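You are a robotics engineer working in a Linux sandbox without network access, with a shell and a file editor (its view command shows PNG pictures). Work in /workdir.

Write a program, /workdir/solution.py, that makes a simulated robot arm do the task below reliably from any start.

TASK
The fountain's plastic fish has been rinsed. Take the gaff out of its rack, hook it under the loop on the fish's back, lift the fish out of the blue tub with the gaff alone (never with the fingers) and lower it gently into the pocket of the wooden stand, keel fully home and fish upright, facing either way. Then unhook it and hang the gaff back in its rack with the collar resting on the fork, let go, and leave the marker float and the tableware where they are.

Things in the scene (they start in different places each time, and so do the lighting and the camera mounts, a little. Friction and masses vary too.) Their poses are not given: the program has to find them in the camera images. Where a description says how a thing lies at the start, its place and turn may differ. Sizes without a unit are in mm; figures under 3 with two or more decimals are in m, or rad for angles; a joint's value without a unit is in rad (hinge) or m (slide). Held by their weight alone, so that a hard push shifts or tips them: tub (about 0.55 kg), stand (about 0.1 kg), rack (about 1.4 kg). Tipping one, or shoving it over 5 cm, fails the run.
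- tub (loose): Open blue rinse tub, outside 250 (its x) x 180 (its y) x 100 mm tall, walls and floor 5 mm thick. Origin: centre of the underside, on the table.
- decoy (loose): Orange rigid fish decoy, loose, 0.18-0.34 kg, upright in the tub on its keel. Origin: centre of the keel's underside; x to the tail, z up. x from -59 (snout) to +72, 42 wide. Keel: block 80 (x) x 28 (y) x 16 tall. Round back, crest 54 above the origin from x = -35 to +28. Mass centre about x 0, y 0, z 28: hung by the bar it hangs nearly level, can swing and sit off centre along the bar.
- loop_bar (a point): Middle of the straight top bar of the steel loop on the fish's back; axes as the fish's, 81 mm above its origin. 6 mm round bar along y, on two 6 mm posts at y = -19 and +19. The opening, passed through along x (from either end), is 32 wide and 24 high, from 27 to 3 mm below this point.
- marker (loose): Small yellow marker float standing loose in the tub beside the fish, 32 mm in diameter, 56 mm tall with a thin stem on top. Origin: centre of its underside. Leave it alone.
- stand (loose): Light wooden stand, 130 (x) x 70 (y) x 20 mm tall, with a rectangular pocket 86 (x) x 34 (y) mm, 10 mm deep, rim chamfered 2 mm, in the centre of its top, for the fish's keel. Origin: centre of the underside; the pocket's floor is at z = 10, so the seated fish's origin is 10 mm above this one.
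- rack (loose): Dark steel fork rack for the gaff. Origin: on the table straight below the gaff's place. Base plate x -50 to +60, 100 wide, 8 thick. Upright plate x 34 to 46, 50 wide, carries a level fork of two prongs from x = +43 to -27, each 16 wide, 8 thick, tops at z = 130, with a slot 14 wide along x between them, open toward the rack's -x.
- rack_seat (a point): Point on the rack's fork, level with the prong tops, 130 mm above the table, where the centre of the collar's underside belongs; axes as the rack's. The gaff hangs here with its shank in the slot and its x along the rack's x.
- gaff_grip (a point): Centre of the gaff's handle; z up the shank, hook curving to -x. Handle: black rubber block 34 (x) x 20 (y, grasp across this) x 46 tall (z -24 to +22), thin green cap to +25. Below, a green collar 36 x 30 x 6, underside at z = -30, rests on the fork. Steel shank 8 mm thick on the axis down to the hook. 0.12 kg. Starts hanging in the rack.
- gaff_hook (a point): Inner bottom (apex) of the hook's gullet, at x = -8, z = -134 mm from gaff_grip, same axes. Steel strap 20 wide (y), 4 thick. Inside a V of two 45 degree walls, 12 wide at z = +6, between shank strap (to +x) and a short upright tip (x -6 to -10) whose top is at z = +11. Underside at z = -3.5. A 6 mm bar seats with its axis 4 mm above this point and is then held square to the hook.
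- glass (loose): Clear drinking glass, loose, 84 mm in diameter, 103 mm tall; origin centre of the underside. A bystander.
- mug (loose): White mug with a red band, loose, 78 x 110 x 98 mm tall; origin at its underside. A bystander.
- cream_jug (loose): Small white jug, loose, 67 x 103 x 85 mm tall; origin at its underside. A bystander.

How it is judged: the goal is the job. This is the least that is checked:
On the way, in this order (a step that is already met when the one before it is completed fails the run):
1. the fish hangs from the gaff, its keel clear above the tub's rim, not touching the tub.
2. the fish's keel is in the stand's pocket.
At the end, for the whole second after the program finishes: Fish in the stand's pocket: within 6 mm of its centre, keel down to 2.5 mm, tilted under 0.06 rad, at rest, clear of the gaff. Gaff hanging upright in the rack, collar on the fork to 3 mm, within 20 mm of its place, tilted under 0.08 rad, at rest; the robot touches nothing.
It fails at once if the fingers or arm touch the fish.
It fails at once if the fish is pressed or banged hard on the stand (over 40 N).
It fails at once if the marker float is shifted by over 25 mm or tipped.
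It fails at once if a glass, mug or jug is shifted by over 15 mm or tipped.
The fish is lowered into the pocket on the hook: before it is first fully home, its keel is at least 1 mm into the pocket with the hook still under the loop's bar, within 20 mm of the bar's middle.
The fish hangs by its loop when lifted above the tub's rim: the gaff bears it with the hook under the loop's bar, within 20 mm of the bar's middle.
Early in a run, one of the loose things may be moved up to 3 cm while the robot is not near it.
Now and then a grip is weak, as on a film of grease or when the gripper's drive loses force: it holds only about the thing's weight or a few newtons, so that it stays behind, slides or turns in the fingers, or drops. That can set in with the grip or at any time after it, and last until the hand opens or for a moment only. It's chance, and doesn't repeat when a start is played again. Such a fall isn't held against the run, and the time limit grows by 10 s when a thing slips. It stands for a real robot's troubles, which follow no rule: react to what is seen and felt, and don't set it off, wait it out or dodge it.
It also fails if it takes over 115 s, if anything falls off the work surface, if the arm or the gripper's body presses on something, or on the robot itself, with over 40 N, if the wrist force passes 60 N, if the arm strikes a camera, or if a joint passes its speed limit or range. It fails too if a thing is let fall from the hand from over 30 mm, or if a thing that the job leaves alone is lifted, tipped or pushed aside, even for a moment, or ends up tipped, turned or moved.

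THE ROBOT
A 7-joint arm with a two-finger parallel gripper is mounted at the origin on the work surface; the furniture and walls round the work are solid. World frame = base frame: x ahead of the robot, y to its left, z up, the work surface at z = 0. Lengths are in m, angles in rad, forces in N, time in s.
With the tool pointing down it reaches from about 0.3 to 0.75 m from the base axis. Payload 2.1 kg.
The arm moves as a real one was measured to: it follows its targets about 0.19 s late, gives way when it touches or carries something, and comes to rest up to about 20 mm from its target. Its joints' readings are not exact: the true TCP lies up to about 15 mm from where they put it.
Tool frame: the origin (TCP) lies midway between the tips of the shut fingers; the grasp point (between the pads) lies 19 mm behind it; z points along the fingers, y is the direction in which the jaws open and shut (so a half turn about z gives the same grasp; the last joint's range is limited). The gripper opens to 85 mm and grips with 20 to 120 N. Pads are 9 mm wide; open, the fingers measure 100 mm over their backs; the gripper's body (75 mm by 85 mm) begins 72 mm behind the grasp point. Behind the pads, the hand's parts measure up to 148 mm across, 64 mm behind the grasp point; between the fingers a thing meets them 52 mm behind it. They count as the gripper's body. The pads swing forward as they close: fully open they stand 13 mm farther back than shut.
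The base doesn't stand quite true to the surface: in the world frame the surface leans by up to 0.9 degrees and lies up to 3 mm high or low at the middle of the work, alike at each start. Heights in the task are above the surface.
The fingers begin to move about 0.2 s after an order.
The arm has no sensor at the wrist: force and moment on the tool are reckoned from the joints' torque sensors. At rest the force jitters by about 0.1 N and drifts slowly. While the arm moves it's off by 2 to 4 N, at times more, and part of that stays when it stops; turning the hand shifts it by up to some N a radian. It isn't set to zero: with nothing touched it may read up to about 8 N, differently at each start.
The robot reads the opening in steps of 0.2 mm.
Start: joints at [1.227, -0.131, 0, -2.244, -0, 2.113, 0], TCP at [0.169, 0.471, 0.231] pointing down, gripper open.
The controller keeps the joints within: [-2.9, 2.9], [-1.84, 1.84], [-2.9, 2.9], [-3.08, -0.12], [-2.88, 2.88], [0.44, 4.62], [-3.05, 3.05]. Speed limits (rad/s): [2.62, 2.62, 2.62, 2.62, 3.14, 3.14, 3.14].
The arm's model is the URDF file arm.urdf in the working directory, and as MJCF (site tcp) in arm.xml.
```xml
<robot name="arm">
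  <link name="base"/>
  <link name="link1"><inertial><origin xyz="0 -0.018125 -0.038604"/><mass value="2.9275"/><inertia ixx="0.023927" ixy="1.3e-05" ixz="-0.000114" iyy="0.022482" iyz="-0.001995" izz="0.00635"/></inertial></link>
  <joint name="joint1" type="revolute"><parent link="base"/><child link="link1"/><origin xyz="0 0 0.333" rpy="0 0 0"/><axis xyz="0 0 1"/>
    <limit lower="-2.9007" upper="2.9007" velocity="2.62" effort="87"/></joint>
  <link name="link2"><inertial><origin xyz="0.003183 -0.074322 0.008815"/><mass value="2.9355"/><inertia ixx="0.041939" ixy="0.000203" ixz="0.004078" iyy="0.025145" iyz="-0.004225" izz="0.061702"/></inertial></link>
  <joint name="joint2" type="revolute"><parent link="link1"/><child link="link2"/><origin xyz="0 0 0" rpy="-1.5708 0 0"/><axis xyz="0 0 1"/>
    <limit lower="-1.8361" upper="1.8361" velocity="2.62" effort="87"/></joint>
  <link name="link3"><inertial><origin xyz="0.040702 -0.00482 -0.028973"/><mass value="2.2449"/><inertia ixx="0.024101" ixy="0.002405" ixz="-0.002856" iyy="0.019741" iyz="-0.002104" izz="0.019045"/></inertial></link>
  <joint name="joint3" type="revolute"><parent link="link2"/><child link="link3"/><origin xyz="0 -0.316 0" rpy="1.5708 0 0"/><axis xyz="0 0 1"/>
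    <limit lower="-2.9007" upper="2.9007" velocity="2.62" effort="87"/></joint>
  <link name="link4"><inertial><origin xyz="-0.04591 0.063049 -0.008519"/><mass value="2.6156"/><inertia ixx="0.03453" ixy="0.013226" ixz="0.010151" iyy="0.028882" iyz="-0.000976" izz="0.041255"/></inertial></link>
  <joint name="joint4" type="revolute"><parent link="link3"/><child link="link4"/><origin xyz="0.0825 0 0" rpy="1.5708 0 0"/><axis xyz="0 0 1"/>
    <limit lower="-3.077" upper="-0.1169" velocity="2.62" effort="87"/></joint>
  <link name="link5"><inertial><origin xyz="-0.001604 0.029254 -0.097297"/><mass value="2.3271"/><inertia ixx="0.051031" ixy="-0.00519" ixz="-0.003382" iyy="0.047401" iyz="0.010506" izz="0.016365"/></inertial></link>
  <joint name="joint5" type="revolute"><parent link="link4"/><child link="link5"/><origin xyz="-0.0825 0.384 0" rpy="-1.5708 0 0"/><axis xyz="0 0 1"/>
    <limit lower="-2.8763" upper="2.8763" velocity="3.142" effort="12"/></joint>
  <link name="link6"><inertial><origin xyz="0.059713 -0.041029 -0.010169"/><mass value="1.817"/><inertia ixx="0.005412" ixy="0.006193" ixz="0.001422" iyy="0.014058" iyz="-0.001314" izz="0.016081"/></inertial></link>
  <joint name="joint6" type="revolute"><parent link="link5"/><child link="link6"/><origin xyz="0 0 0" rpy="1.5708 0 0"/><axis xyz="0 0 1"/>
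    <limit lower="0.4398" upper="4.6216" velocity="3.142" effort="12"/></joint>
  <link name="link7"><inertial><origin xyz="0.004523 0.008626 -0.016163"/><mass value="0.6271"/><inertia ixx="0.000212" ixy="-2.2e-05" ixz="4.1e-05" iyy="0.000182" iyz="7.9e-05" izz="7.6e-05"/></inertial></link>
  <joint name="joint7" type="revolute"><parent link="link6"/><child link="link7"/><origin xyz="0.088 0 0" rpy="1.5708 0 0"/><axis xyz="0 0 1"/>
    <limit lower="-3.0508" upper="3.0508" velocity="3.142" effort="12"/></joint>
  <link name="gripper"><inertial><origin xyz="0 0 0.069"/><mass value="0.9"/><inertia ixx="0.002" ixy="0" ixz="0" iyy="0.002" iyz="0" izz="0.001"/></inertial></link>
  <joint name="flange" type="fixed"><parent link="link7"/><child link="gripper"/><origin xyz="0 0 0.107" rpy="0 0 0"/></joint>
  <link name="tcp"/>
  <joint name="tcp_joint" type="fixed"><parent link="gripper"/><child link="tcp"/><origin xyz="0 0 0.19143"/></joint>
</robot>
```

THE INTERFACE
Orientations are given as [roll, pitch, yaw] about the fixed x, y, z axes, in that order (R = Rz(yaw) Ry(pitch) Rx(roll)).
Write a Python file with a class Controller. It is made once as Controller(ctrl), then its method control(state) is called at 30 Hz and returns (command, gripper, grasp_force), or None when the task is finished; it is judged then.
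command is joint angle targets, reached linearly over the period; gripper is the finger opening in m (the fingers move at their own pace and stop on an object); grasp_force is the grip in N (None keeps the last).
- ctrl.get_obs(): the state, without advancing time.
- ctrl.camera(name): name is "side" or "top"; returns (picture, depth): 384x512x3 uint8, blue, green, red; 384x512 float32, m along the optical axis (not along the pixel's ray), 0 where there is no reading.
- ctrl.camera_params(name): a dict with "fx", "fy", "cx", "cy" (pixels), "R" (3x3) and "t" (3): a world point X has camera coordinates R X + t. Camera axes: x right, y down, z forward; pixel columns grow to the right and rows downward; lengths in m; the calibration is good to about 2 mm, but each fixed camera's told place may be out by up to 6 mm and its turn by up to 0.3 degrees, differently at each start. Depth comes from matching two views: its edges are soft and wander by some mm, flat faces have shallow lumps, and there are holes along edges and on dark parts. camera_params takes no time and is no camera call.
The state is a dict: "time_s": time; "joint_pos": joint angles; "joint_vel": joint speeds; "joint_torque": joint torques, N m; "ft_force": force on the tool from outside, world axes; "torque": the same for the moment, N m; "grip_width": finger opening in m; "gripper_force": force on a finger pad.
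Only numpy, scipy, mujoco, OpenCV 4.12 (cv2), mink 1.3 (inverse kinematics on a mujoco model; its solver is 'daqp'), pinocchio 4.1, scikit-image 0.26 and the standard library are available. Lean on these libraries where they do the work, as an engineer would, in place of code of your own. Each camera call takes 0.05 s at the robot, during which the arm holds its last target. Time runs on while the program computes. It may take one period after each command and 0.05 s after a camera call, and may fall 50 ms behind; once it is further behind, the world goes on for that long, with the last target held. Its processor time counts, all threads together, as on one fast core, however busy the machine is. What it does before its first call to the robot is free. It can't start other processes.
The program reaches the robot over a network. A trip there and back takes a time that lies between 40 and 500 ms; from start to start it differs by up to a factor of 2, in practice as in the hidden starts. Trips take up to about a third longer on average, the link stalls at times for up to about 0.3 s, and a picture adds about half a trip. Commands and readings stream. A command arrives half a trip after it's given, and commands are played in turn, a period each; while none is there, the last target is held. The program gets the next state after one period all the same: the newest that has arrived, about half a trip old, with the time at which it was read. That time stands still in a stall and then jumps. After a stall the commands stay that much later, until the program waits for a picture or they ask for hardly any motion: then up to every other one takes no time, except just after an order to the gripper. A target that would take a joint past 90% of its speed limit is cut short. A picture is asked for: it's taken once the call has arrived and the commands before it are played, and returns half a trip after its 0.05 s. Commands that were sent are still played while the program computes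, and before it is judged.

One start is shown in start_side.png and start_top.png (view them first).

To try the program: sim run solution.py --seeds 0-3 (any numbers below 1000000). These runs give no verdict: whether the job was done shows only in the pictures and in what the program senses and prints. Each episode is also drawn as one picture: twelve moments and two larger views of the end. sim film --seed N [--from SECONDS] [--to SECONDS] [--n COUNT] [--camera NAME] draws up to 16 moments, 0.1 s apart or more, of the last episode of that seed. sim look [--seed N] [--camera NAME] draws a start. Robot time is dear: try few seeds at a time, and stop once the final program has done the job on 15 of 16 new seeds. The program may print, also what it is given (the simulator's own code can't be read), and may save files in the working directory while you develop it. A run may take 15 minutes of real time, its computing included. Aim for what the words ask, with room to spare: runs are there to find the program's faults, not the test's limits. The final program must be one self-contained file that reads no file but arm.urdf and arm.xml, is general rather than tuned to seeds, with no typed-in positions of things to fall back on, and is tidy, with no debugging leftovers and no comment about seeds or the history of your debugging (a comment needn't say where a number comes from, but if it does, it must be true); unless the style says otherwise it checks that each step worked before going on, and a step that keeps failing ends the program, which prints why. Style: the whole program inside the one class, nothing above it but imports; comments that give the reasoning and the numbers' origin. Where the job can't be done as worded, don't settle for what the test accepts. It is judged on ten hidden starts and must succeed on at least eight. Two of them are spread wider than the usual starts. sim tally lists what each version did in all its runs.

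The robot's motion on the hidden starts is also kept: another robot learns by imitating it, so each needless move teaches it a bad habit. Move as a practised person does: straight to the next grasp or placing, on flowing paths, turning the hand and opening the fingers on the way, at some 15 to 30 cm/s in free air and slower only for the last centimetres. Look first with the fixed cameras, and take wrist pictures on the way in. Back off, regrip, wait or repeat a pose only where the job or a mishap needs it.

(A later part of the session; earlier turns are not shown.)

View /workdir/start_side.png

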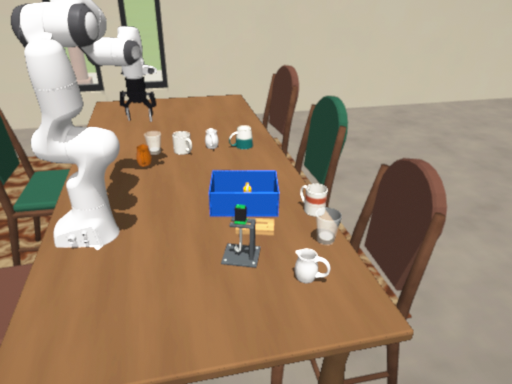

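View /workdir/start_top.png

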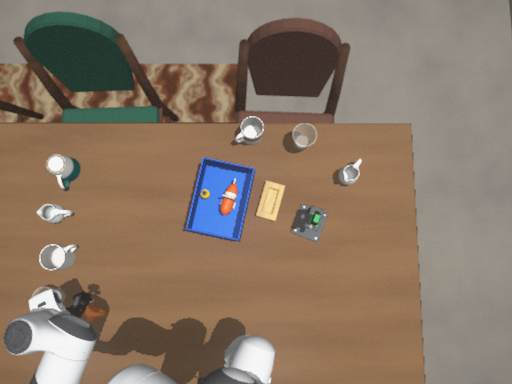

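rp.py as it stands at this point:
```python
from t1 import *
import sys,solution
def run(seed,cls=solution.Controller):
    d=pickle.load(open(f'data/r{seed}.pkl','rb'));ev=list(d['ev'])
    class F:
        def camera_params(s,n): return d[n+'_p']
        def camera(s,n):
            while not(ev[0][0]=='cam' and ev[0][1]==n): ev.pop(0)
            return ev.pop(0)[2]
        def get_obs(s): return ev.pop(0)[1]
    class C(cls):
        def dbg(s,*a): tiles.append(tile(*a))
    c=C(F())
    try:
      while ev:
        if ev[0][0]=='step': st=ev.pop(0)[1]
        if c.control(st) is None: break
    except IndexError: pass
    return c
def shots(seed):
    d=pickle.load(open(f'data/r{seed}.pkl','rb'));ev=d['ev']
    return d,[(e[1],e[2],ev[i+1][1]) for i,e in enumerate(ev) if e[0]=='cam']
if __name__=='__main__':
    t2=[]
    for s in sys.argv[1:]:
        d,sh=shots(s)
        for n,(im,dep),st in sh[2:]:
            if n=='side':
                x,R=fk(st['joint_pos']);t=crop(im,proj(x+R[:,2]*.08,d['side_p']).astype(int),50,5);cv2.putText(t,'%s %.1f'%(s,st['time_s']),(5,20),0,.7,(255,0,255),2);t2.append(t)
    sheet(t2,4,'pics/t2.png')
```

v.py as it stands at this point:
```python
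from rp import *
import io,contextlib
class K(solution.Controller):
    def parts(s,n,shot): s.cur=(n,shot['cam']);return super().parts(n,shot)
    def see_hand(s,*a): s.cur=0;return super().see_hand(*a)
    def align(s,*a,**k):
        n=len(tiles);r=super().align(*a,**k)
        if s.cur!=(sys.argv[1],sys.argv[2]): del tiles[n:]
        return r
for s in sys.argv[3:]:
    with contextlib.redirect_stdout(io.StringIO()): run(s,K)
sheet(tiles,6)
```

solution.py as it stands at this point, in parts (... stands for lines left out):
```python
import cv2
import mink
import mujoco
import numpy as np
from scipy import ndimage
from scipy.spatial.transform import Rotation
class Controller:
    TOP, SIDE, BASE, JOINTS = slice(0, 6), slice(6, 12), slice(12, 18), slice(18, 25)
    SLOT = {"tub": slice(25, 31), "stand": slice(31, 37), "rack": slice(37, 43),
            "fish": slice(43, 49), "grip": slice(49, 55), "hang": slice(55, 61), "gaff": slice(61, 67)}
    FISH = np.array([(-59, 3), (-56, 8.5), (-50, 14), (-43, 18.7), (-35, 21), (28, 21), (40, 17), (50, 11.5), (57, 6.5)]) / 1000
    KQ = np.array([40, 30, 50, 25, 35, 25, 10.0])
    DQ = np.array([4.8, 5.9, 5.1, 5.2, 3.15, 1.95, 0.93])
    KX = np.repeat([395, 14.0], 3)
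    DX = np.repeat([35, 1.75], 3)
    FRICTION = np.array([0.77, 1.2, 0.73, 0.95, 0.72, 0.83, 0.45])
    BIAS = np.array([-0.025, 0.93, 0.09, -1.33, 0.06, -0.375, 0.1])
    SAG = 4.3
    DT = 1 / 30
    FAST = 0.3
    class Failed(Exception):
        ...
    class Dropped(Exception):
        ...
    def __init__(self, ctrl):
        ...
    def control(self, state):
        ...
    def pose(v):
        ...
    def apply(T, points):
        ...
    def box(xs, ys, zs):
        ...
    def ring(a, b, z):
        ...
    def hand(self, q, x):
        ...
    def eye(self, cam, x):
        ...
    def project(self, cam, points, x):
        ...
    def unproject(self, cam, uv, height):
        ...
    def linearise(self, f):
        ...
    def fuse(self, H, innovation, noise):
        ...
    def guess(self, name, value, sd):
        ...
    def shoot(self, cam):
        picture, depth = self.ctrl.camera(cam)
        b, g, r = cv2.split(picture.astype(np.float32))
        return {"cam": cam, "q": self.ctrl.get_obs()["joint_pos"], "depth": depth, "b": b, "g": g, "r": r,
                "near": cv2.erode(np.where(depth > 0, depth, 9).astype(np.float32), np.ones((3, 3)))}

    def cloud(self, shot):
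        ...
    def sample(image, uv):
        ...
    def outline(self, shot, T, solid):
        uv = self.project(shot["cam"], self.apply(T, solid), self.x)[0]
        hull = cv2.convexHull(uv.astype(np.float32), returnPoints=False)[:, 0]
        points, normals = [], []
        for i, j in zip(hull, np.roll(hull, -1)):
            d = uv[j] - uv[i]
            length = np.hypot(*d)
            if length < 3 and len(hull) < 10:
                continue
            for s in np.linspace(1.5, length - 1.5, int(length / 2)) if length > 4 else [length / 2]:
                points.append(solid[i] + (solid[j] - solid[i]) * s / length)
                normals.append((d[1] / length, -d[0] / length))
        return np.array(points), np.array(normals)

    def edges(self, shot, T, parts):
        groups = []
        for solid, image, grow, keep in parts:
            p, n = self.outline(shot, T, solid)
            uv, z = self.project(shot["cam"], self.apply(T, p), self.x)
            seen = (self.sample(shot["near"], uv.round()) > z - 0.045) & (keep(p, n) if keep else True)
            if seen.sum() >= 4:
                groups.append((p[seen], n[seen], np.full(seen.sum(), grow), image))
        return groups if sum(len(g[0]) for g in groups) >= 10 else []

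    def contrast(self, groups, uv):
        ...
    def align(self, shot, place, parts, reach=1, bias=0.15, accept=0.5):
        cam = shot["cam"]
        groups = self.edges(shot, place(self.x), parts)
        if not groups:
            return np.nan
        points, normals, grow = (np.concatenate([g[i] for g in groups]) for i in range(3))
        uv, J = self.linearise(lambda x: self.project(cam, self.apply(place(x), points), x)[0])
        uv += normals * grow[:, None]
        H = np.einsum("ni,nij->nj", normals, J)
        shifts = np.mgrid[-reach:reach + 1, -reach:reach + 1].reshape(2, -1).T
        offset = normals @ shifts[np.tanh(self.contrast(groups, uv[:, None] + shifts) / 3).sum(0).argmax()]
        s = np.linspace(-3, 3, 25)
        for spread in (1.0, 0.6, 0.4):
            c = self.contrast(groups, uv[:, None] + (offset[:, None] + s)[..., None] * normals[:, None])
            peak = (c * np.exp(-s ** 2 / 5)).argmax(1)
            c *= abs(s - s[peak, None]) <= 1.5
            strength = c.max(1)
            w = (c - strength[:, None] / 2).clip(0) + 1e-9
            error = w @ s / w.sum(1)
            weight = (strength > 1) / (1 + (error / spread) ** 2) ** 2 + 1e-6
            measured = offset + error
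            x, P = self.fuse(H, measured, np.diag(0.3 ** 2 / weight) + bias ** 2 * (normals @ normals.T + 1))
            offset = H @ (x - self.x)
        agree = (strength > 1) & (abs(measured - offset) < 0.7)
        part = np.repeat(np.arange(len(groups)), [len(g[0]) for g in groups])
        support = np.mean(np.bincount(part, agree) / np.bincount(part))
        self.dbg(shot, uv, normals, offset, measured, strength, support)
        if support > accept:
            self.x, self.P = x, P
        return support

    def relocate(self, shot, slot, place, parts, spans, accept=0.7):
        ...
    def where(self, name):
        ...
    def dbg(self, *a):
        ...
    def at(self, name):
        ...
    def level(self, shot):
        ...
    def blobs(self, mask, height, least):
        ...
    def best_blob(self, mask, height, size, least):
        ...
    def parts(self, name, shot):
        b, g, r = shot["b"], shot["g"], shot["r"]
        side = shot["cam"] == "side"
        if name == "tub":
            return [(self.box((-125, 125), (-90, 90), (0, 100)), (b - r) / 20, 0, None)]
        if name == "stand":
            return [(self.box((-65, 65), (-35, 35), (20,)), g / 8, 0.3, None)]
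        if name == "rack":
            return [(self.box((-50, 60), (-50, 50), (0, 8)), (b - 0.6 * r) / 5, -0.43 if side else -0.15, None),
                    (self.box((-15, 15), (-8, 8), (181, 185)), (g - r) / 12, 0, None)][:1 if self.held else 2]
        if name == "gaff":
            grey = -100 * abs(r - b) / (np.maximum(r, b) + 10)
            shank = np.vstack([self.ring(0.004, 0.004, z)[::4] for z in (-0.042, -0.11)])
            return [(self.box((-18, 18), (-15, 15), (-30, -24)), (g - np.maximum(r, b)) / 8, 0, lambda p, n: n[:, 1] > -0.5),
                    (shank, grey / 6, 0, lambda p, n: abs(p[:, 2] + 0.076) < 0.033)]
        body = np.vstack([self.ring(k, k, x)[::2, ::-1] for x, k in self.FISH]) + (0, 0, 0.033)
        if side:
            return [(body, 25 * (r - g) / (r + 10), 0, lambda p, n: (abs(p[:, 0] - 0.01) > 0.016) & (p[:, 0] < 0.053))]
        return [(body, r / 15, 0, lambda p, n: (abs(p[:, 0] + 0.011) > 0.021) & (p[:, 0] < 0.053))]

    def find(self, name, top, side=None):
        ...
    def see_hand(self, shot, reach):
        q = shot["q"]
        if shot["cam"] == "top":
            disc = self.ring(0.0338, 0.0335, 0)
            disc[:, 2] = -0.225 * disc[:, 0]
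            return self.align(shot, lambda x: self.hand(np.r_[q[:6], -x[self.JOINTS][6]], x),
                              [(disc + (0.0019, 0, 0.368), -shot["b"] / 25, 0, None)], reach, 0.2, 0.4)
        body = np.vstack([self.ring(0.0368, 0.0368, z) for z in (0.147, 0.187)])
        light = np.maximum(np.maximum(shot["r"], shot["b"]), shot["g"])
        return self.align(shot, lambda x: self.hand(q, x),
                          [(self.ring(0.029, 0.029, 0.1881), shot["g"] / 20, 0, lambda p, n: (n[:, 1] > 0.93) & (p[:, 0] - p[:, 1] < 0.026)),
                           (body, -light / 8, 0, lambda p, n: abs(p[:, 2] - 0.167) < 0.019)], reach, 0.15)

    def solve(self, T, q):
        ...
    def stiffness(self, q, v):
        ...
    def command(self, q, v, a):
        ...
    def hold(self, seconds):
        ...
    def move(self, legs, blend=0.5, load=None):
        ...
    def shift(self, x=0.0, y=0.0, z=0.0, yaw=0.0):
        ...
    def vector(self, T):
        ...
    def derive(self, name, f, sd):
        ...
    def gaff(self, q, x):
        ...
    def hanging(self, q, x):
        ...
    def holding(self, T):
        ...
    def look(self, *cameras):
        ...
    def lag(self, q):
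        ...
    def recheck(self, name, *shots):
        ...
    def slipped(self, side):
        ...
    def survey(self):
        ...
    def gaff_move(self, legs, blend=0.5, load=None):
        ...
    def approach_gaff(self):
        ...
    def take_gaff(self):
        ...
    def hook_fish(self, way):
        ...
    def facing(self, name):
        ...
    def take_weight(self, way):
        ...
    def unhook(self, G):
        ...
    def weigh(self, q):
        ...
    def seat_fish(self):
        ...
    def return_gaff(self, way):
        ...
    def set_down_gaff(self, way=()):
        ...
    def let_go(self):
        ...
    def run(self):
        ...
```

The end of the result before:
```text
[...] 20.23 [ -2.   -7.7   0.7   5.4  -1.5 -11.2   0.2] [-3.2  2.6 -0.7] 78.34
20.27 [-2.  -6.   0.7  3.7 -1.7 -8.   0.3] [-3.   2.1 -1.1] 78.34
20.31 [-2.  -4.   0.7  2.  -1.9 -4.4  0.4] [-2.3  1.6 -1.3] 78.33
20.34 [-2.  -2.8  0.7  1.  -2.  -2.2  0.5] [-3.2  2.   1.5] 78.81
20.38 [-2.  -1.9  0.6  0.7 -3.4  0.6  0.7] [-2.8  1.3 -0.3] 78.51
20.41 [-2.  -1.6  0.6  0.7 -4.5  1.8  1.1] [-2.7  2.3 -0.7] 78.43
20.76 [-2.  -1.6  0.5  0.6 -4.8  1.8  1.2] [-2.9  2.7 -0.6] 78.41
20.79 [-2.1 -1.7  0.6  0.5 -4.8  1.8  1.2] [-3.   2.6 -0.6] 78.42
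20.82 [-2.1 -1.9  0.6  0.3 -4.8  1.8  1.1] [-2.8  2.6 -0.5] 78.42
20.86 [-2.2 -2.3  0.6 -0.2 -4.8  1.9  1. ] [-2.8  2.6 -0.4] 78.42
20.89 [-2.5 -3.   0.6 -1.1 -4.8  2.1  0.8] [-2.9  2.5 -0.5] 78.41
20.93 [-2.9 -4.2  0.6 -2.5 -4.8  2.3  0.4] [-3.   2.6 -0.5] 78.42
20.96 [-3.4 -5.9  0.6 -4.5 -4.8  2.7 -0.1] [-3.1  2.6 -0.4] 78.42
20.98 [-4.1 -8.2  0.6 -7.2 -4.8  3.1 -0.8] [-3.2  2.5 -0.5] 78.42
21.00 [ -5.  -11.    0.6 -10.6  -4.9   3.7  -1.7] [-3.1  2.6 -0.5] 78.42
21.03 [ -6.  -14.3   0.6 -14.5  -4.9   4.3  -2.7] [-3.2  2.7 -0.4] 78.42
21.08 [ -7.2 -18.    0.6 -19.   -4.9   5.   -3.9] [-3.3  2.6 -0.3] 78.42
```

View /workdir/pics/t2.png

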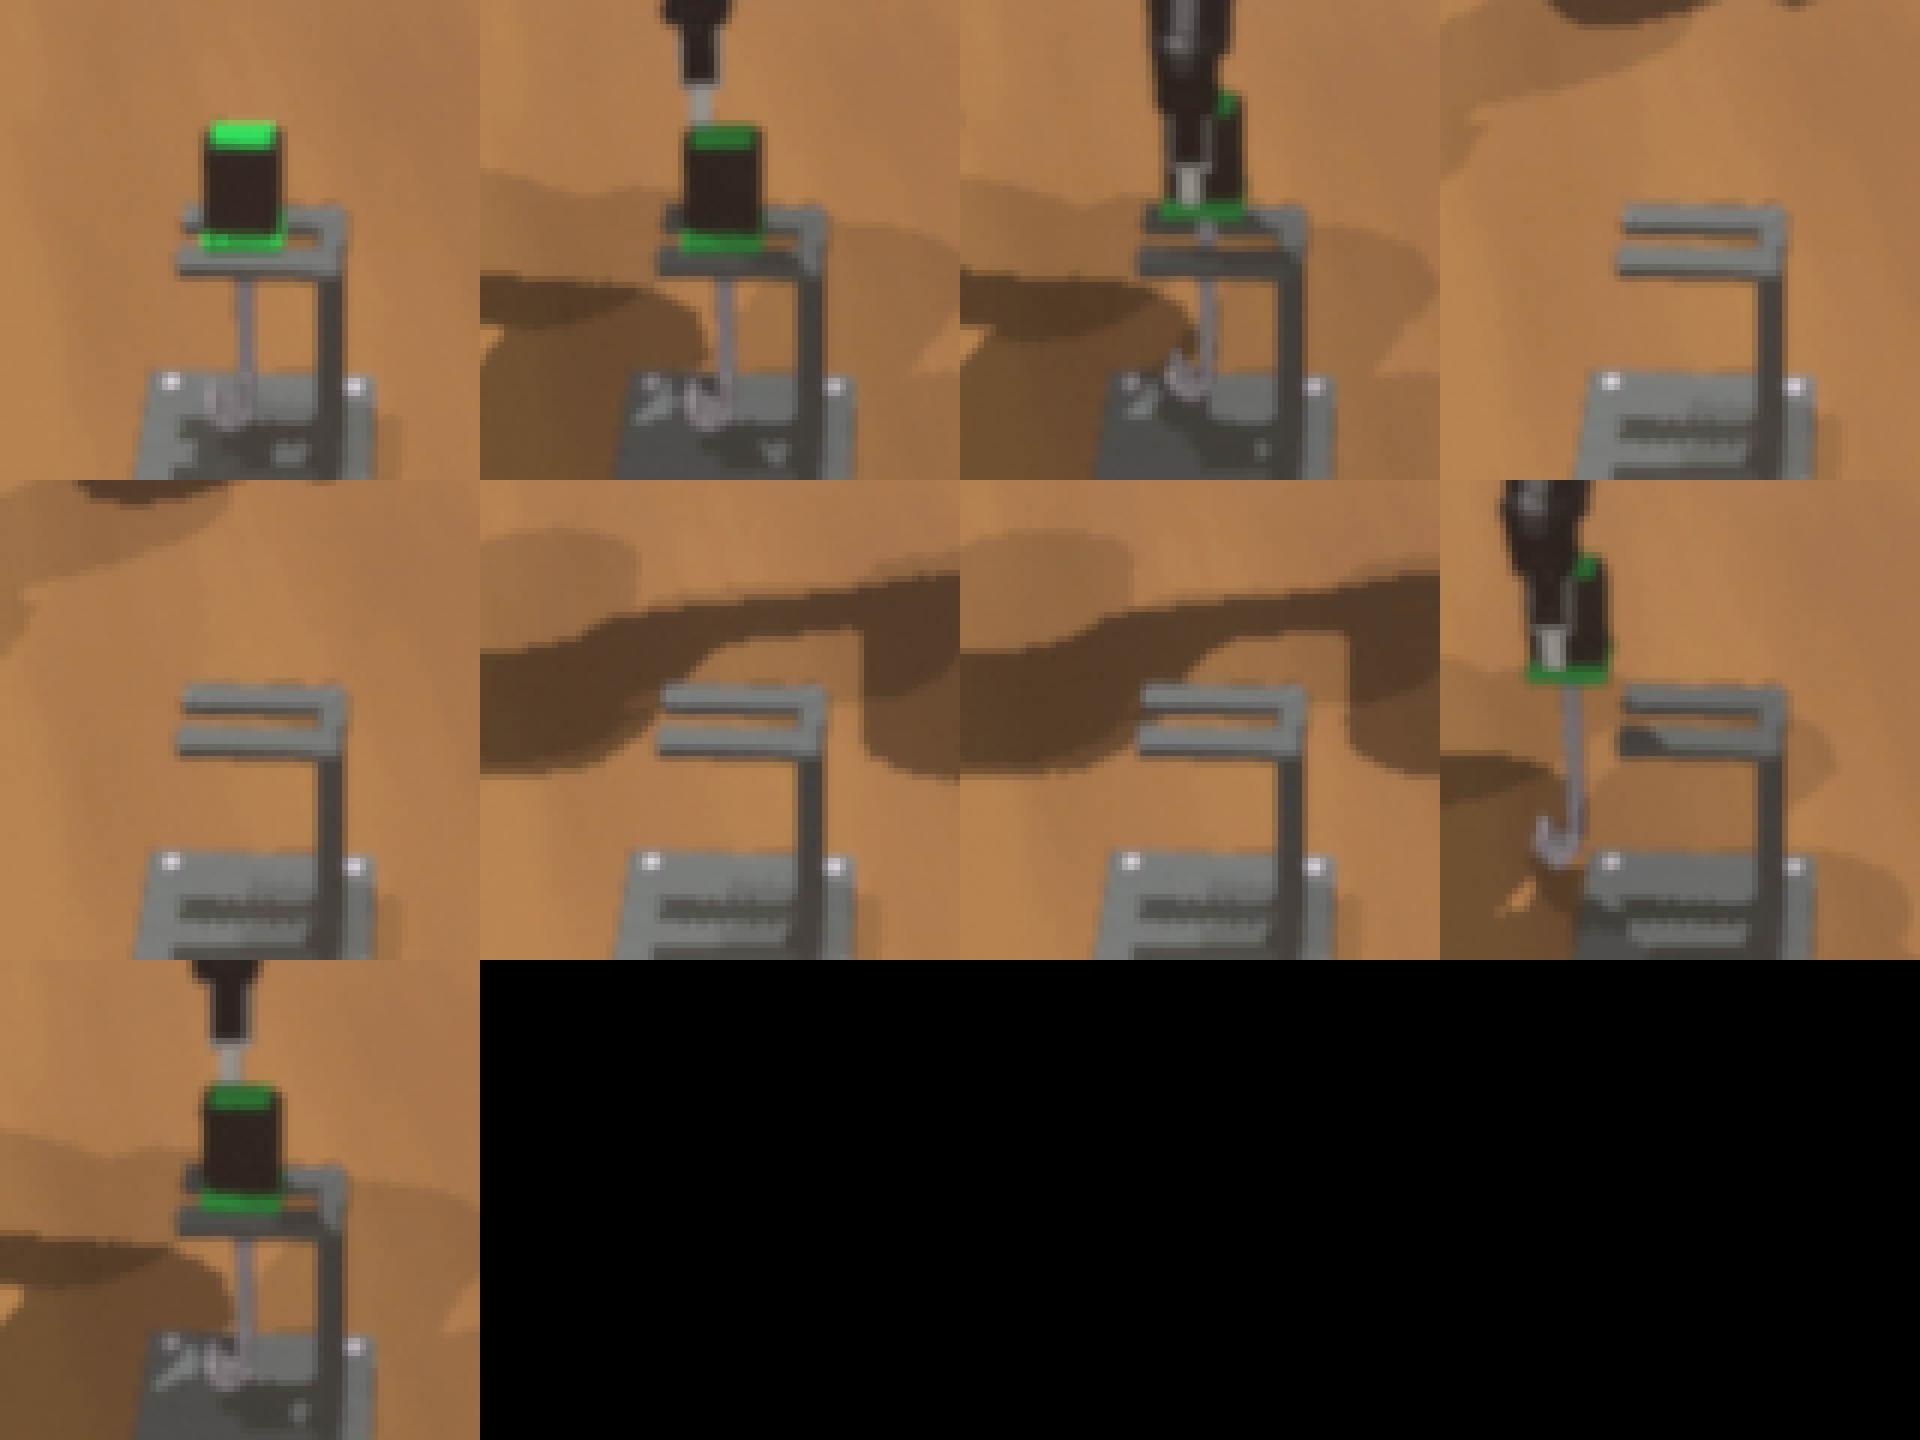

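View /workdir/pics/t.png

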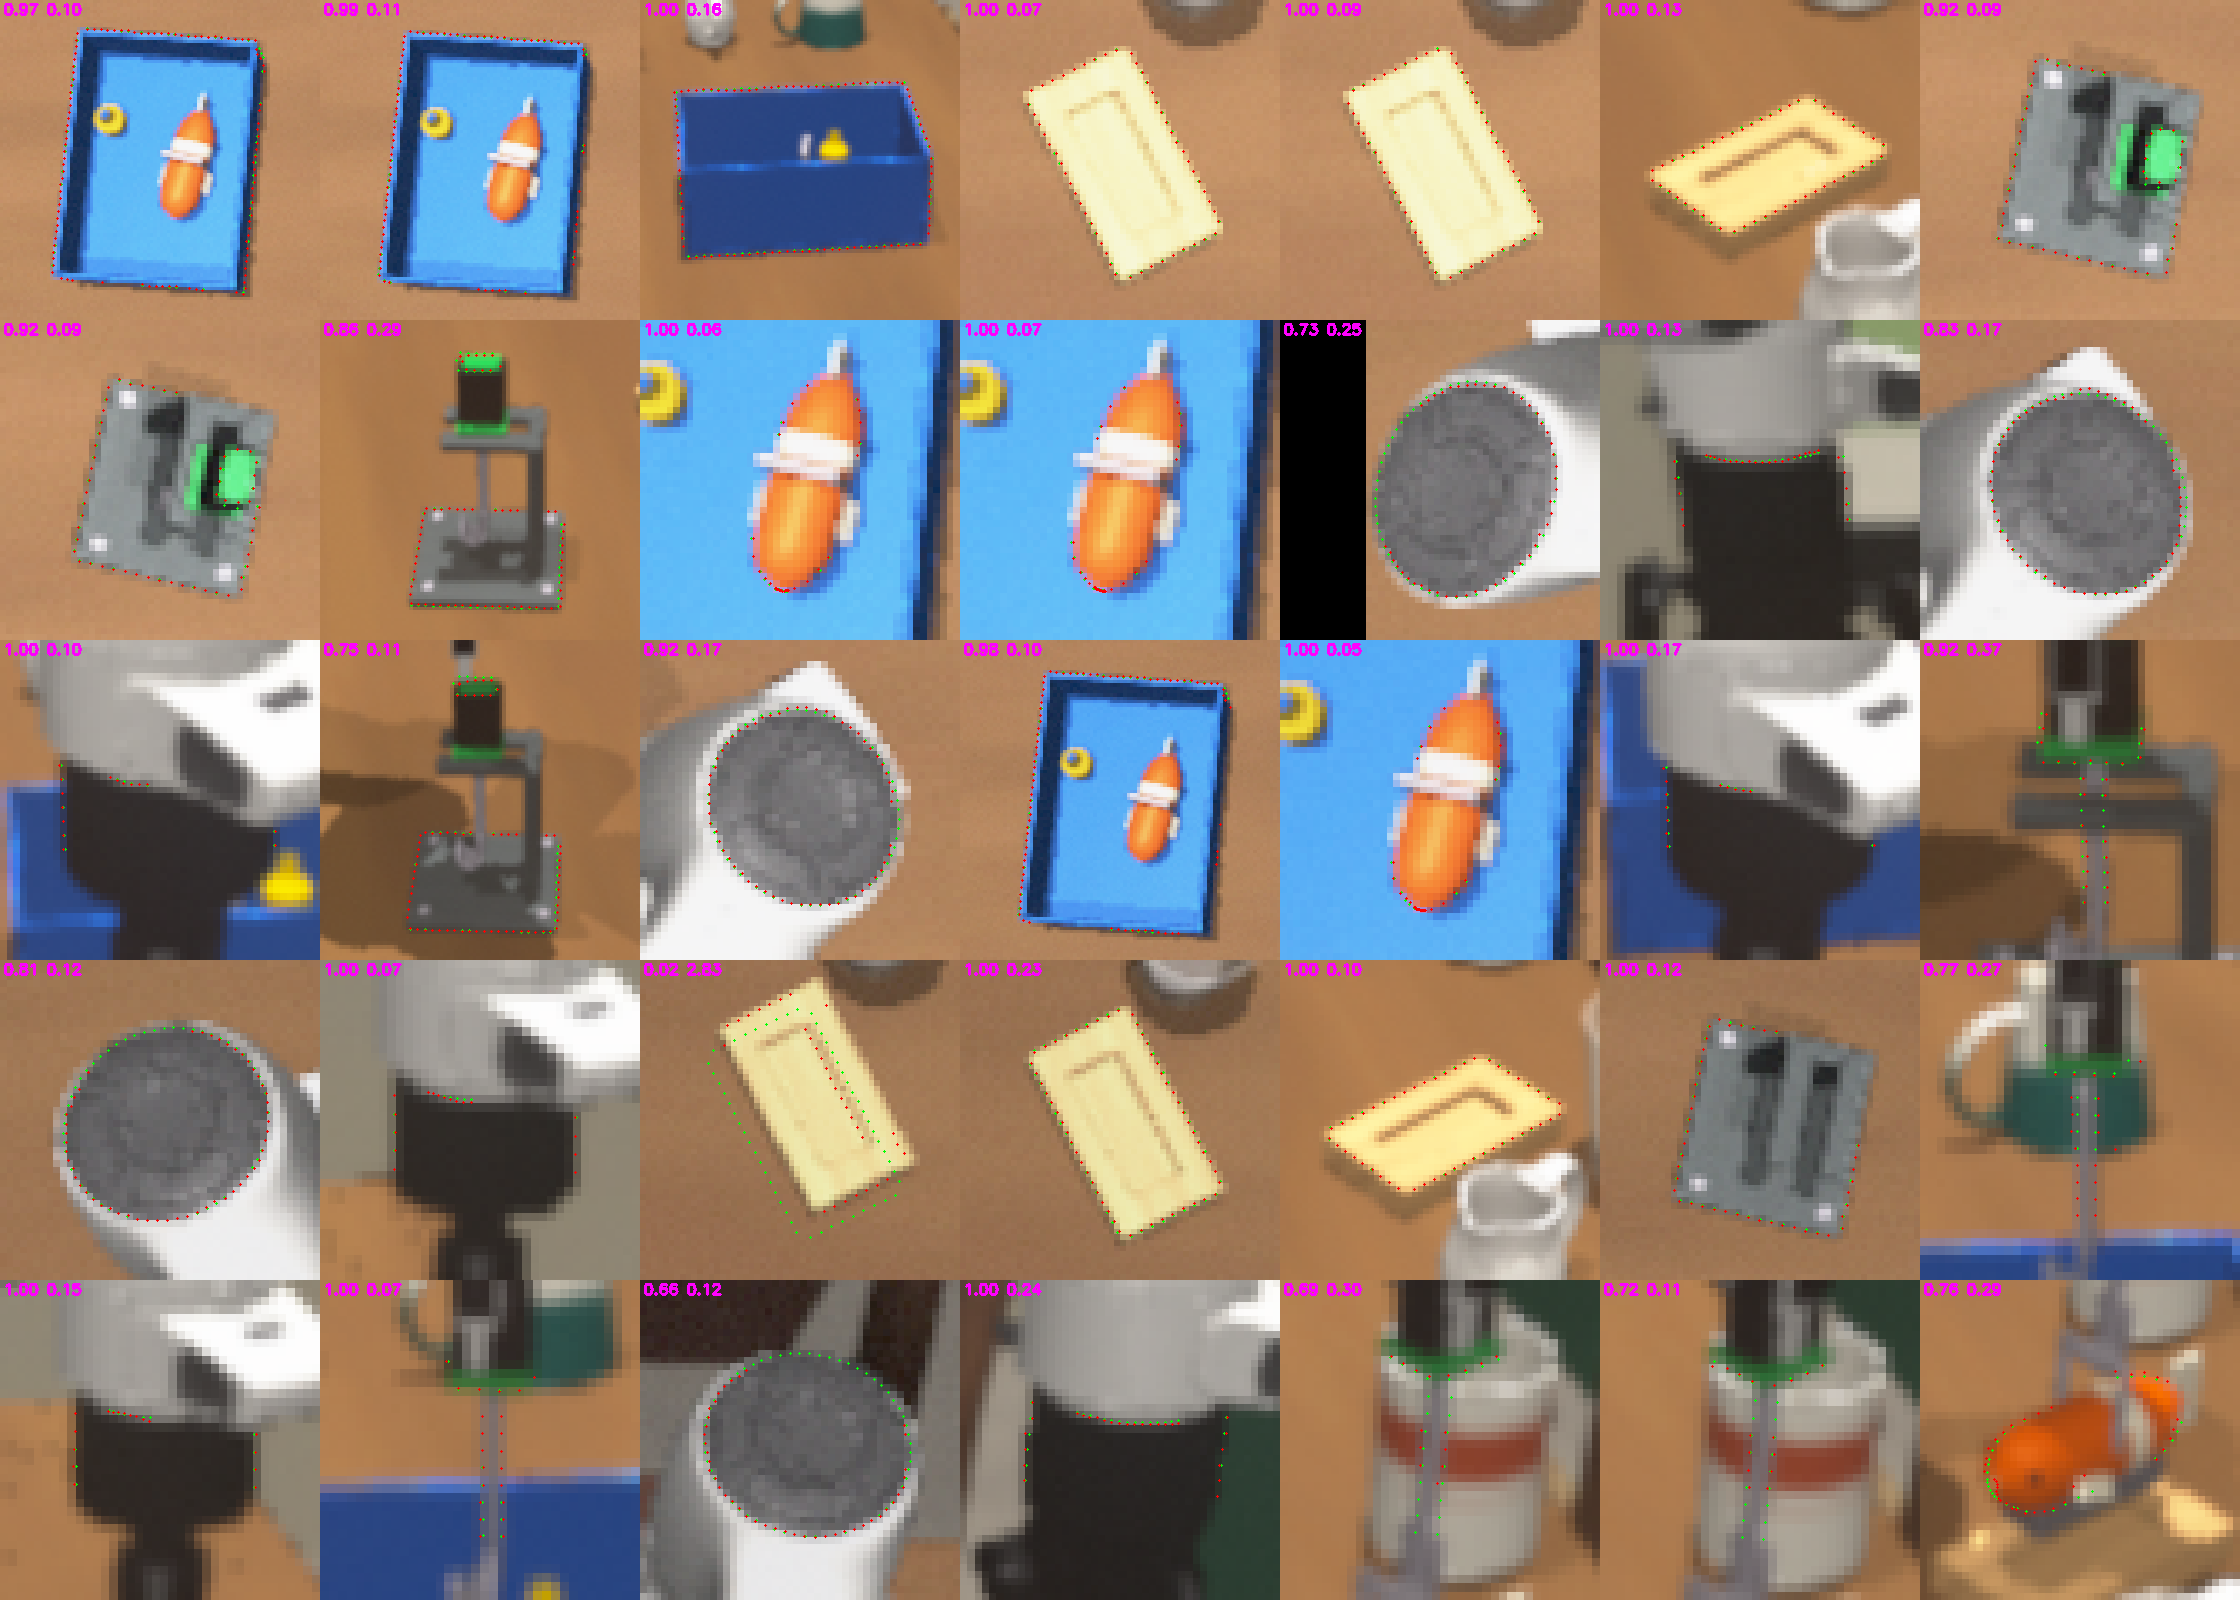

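```bash
cd /workdir; python - <<'E'
s=open('solution.py').read()
s=s.replace('''        return {"cam": cam, "q": self.ctrl.get_obs()["joint_pos"], "depth": depth, "b": b, "g": g, "r": r,''','''        state = self.ctrl.get_obs()
        return {"cam": cam, "q": state["joint_pos"], "width": state["grip_width"], "depth": depth,
                "b": b, "g": g, "r": r, "luma": 0.114 * b + 0.587 * g + 0.299 * r,''')
a=s.index('        body = np.vstack([self.ring(0.0368');b=s.index('    def solve')
s=s[:a]+'''        luma, half = shot["luma"], 500 * shot["width"]
        view = np.linalg.solve(self.hand(q, self.x), self.eye("side", self.x))[:2, 3]
        view /= np.linalg.norm(view)
        body = np.vstack([self.ring(0.0368, 0.0368, z) for z in (0.149, 0.187)])
        bare = lambda p: (p[:, 0] - p[:, 1] < 0.01) | (p[:, 2] < 0.149 + 0.1 * (0.85 - (view[0] - view[1]) / 2 ** 0.5))
        parts = [(self.ring(0.029, 0.029, 0.1881), luma / 20, 0, lambda p, n: (n[:, 1] > 0.9) & (p[:, 0] - p[:, 1] < 0.026)),
                 (body, -luma / 6, 0, lambda p, n: (abs(p[:, 2] - 0.168) < 0.018) & bare(p))]
        upright = lambda p, n: abs(n[:, 0]) > 0.95
        back = 13 * (half / 42.5) ** 2
        for side in (-1, 1):
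            if self.held and side * view[1] > 0.5:
                parts.append((self.box((-4.5, 4.5), side * (half + np.array([1, 6])), (0, 17)), luma / 8, 0, upright))
            elif not self.held and side * view[1] > -0.5:
                parts.append((self.box((-7, 7), side * (half + np.array([3.5, 7.5])), (18 + back, 42 + back)), -luma / 8, 0, upright))
        return self.align(shot, lambda x: self.hand(q, x), parts, reach)

'''+s[b:]
a=s.index('        points, normals = [], []');b=s.index('    def edges')
s=s[:a]+'''        start, end = hull, np.roll(hull, -1)
        d = uv[end] - uv[start]
        length = np.linalg.norm(d, axis=1)
        normal = d[:, ::-1] * (1, -1) / length[:, None]
        arc = np.cumsum(length)
        s = np.arange(0, arc[-1], max(1.0, arc[-1] / 90))
        before, i, after = (np.searchsorted(arc, (s + k) % arc[-1]) for k in (-1.2, 0, 1.2))
        smooth = (normal[before] * normal[after]).sum(1) > 0.8
        points = solid[end[i]] + (solid[start[i]] - solid[end[i]]) * ((arc[i] - s) / length[i])[:, None]
        return points[smooth], normal[i[smooth]]

'''+s[b:]
s=s.replace('''            uv, z = self.project(shot["cam"], self.apply(T, p), self.x)
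''','''            if not len(p):
                continue
            uv, z = self.project(shot["cam"], self.apply(T, p), self.x)
''')
s=s.replace('''        part = np.repeat(np.arange(len(groups)), [len(g[0]) for g in groups])
''','').replace('''        s = np.linspace(-3, 3, 25)
''','''        s = np.linspace(-3, 3, 25)
        part = np.repeat(np.arange(len(groups)), [len(g[0]) for g in groups])
        shared = bias ** 2 * (normals @ normals.T + 2) * (part == part[:, None])
''').replace("np.diag(0.3 ** 2 / weight) + bias ** 2 * (normals @ normals.T + 1)","np.diag(0.3 ** 2 / weight) + shared")
s=s.replace('''25 * (r - g) / (r + 10), 0, lambda p, n: (abs(p[:, 0] - 0.01) > 0.016) & (p[:, 0] < 0.053))]''','''20 * (r - b) / (r + 10), 0, lambda p, n: (abs(p[:, 0] - 0.009) > 0.018) & (p[:, 0] < 0.053) & ((n[:, 1] < 0) | (abs(p[:, 0]) > 0.036)))]''')
s=s.replace("        self.dbg(shot,","        self.rec = (cam, place, points, normals, (uv * normals).sum(1) + measured - grow, strength, [len(g[0]) for g in groups])  #D\n        self.dbg(shot,")
open('solution.py','w').write(s)
E
cat > ba2.py <<'E'
from rp import *
import io,contextlib
class K(solution.Controller):
    def parts(s,n,shot): s.cur=n;return super().parts(n,shot)
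    def see_hand(s,*a): s.cur='hand';return super().see_hand(*a)
    def level(s,shot):
        if not hasattr(s,'R'): s.R=[];s.lv=[];s.P0=np.diag(s.P).copy();s.stop=False
        super().level(shot);s.lv.append((shot['cam'],s.local))
    def let_go(s): s.stop=True;s.xe=getattr(s,'xe',s.x.copy());return super().let_go()
    def align(s,shot,place,parts,reach=1,*a,**k):
        x=s.x.copy();r=super().align(shot,place,parts,reach,*a,**k);t=s.state['time_s']
        if (x!=s.x).any() and not s.stop and not(reach==3 and t==0) and not(s.cur=='stand' and t==0) and (s.cur!='fish' or reach==2): s.R.append((s.cur,)+s.rec+(t,))
        return r
runs=[]
for s in sys.argv[1:]:
    with contextlib.redirect_stdout(io.StringIO()): c=run(s,K)
    c.x=c.xe;x0=c.x.copy();x0[:25]=0;s0=c.P0**.5+1e-6
    for k in range(25,43,6): s0[[k,k+1,k+5]]=10
    s0[[49,51,53,56,59]]=1;x0[[50,52,54,55,56,57,58,60]]=0;s0[56]=.001
    runs.append((c,c.R,c.lv,x0,s0))
def label(n,cam,p):
    z=p[:,2]
    if n=='hand': return np.array(['disc']*len(z)) if cam=='top' else np.select([z>.1878,z>.1,z>.0175],['flange','body','finger'],'pad')
    if n=='gaff': return np.where(z>-.035,'collar','shank')
    if n=='rack': return np.where(z>.1,'cap'+cam,'rack'+cam)
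    return np.array([n+cam]*len(z))
names=['dx','dy','dz','da','db','dsl','fr','fz','fingy','pady','fishz','fishx','sag']
sd=np.array([.003,.0003,.005,.05,.05,.05,.1,.005,.002,.002,.002,1e-7,1e-7])
groups=sorted({l for R in runs for r in R[1] for l in label(r[0],r[1],r[3])});sd=np.r_[sd,[1e-6 if g in('disc','flange') else 1 for g in groups]]
cache={}
def res(run,x,g,split=False):
    c,rec,lv,x0,s0=run;out=[]
    for n,cam,place,pts,nr,me,st,ln,t in rec:
        p=pts.copy()
        if id(pts) not in cache: L=label(n,cam,pts);cache[id(pts)]=L,np.array([len(names)+groups.index(l) for l in L])
        L,gi=cache[id(pts)]
        if L[0]=='disc': p[:,2]+=g[5]*p[:,0];p[:,:2]*=1+g[3:5];p+=g[:3]
        elif n=='hand':
            m=L=='flange';p[m,:2]*=1+g[6];p[m,2]+=g[7];p[:,1]+=np.sign(p[:,1])*((L=='finger')*g[8]+(L=='pad')*g[9])
        if n=='fish': p+=[g[11],0,g[10]]
        r=(c.project(cam,c.apply(place(x),p),x)[0]*nr).sum(1)-me+g[gi];ok=st>1
        if split: out+=[(t,l,r[ok&(L==l)],nr[ok&(L==l)]) for l in np.unique(L) if (ok&(L==l)).any()]
        else: out.append(r[ok]/.4)
    if split: return out
    return np.concatenate(out),np.concatenate([c.apply(c.eye(cam,x),l)[:,2]/.0004 for cam,l in lv]+[(x-x0)/s0*1.5])
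g=np.zeros(len(sd));X=[r[0].x.copy() for r in runs];N=len(X[0])
for it in range(4):
    A=np.diag(1/sd**2);b=-g/sd**2;st=[];cost=0
    for rn,x in zip(runs,X):
        e,o=res(rn,x,g);w=np.r_[1/np.sqrt(1+e**2),np.ones(len(o))];r0=np.r_[e,o];v=np.r_[x,g];cost+=np.log(1+e**2).sum()+o@o
        J=np.stack([(np.concatenate(res(rn,(v+d)[:N],(v+d)[N:]))-r0)/1e-6 for d in np.eye(len(v))*1e-6],1)*w[:,None]
        H=J.T@J;y=-J.T@(r0*w);S=np.linalg.solve(H[:N,:N],np.c_[H[:N,N:],y[:N]]);A+=H[N:,N:]-H[N:,:N]@S[:,:-1];b+=y[N:]-H[N:,:N]@S[:,-1];st.append(S)
    dg=np.linalg.solve(A,b);g+=dg
    for x,S in zip(X,st): x+=S[:,-1]-S[:,:-1]@dg
print(cost)
print('; '.join('%s %.4f+-%.4f'%a for a in zip(names+groups,g,np.diag(np.linalg.inv(A))**.5)))
for i,(rn,x) in enumerate(zip(runs,X)):
    print((x[18:25]*1e3).round(1),(x[49:55]*1e3).round(1),(x[[56,59]]*1e3).round(1),'| ekf',(rn[0].x[18:25]*1e3).round(1),(rn[0].x[49:55]*1e3).round(1))
    if i in(4,5): print(' '.join('%s%s(%.1f,%.1f)'%('\n%.0f '%t if l in('body','disc') else '',l,*np.linalg.lstsq(nr,r.clip(-1,1),rcond=.3)[0]) for t,l,r,nr in res(rn,x,g,1)))
E
OMP_NUM_THREADS=1 python ba2.py 0 1 2 3 4 5; sed -i 's/s.cur=0;return super().see_hand(\*a)/s.cur=("hand",a[0]["cam"]);return super().see_hand(*a)/' v.py; python v.py hand side 4 3
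```

View /workdir/pics/t.png

```text
2811.305426808344
dx -0.0001+-0.0004; dy -0.0001+-0.0002; dz -0.0010+-0.0009; da 0.0041+-0.0038; db -0.0066+-0.0013; dsl -0.0487+-0.0105; fr -0.0105+-0.0220; fz -0.0003+-0.0008; fingy 0.0017+-0.0003; pady -0.0015+-0.0004; fishz 0.0201+-0.0015; fishx 0.0000+-0.0000; sag 0.0000+-0.0000; body 0.0307+-0.0186; capside -0.4262+-0.0401; captop 0.0647+-0.0441; collar -0.1476+-0.0385; disc -0.0000+-0.0000; finger -0.0918+-0.0440; fishside 1.1596+-0.3406; flange -0.0000+-0.0000; pad 0.1598+-0.0348; rackside 0.0059+-0.0224; racktop 0.0129+-0.0253; shank 0.0253+-0.0156; standside -0.0467+-0.0255; standtop -0.1689+-0.0232; tubside 0.0377+-0.0213; tubtop 0.0471+-0.0276
[-0.3  3.8 -0.3 -7.4 10.8 -8.8 -2.2] [ 0.9  0.  17.4  0.  -6.7 -0. ] [   0.4 -128.1] | ekf [-3.1  2.8  2.7 -9.2  5.6 -9.4 -3.7] [ 1.1 -0.  18.   0.1 -4.   0.1]
[-5.   7.7  5.5 -5.4 11.2 -9.5 -0. ] [-0.4  0.  16.5  0.  -8.7 -0. ] [ 0.4 -3.1] | ekf [-6.6  5.5  7.8 -6.9  5.  -9.6 -2.8] [ 0.   0.  16.9  0.1 -1.9  0.2]
[ 1.3 -1.5 -1.9 -5.7 -3.2 -5.9  0.6] [-0.9  0.  21.5  0.  -2.7 -0. ] [0. 0.] | ekf [ 0.1 -1.3 -0.9 -6.7 -3.2 -4.8 -0.4] [-0.7  0.  22.   0.  -0.4 -0.1]
[-1.5  1.8  2.7 -7.5  5.4 -9.3 -1.6] [ 1.   0.  16.7  0.  10.1  0. ] [   0.3 -147.2] | ekf [-1.   1.5  2.1 -9.7  7.1 -6.5 -4.4] [ 0.4  0.  16.9  0.1  7.4  0.2]
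[-1.2  2.8  0.6 -9.3 12.  -7.2 -1.1] [ 5.   0.  18.2  0.  -7.7 -0. ] [  0.2 168.9] | ekf [ -1.8   2.    1.6 -11.9   8.4  -7.1  -0.8] [  4.7   0.1  18.6   0.3 -10.1   0. ]
tubtop(0.1,0.2) tubside(0.1,-0.2) captop(0.1,0.2) racktop(-0.1,-0.2) capside(-0.6,-0.2) rackside(-0.2,0.1) 
0 disc(0.0,-0.0) 
0 body(0.1,-0.0) finger(-0.7,0.1) flange(0.0,0.1) 
4 disc(0.1,0.1) 
4 body(0.1,-0.0) finger(-0.1,0.0) flange(-0.1,0.2) 
6 disc(-0.1,0.2) 
7 body(0.2,-0.0) flange(0.0,-0.0) pad(0.1,-0.0) collar(0.1,-0.1) shank(-0.0,0.0) 
11 disc(-0.1,-0.1) 
11 body(-0.2,-0.0) flange(-0.0,0.0) pad(-0.2,-0.0) standtop(0.0,0.1) standside(0.1,-0.0) collar(-0.5,-0.3) shank(0.1,0.0) 
14 body(-0.0,0.0) flange(-0.0,0.1) pad(0.2,0.0) collar(0.3,0.0) shank(0.1,-0.0) 
18 disc(0.0,-0.0) 
18 body(-0.1,-0.0) flange(0.0,-0.2) pad(-0.2,-0.0) fishside(0.2,1.1) 
20 body(-0.0,-0.0) flange(-0.0,0.0) pad(-0.3,-0.0) collar(0.4,0.1) shank(0.3,0.0) 
24 body(0.0,-0.0) flange(-0.0,0.1) pad(-0.0,0.0) collar(-0.2,0.1) shank(-0.1,0.0)
[-0.2 -1.4 -2.1 -9.3  2.9 -3.3  0.4] [-1.7 -0.  18.7 -0.  11.6 -0. ] [0. 0.] | ekf [ -3.   -1.9   0.8 -12.8   8.1  -1.9  -2.9] [-1.3  0.1 17.2  0.2  7.6  0. ]
tubtop(0.1,0.1) tubside(0.1,-0.1) captop(0.0,-0.7) racktop(-0.1,-0.0) capside(0.5,-0.3) rackside(-0.1,0.1) 
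0 disc(-0.0,-0.0) 
0 body(0.3,-0.0) finger(-0.1,0.0) flange(0.0,0.1) 
5 disc(0.0,-0.1) 
5 body(-0.0,-0.0) finger(-0.1,-0.0) flange(0.0,-0.1) 
7 disc(0.1,0.1) 
8 body(0.3,-0.0) flange(-0.0,0.1) pad(0.3,0.0) collar(-0.0,0.0) shank(0.0,0.0)
numpy/_core/fromnumeric.py:3860: RuntimeWarning: Mean of empty slice.
  return _methods._mean(a, axis=axis, dtype=dtype,
numpy/_core/_methods.py:144: RuntimeWarning: invalid value encountered in scalar divide
  ret = ret.dtype.type(ret / rcount)
```

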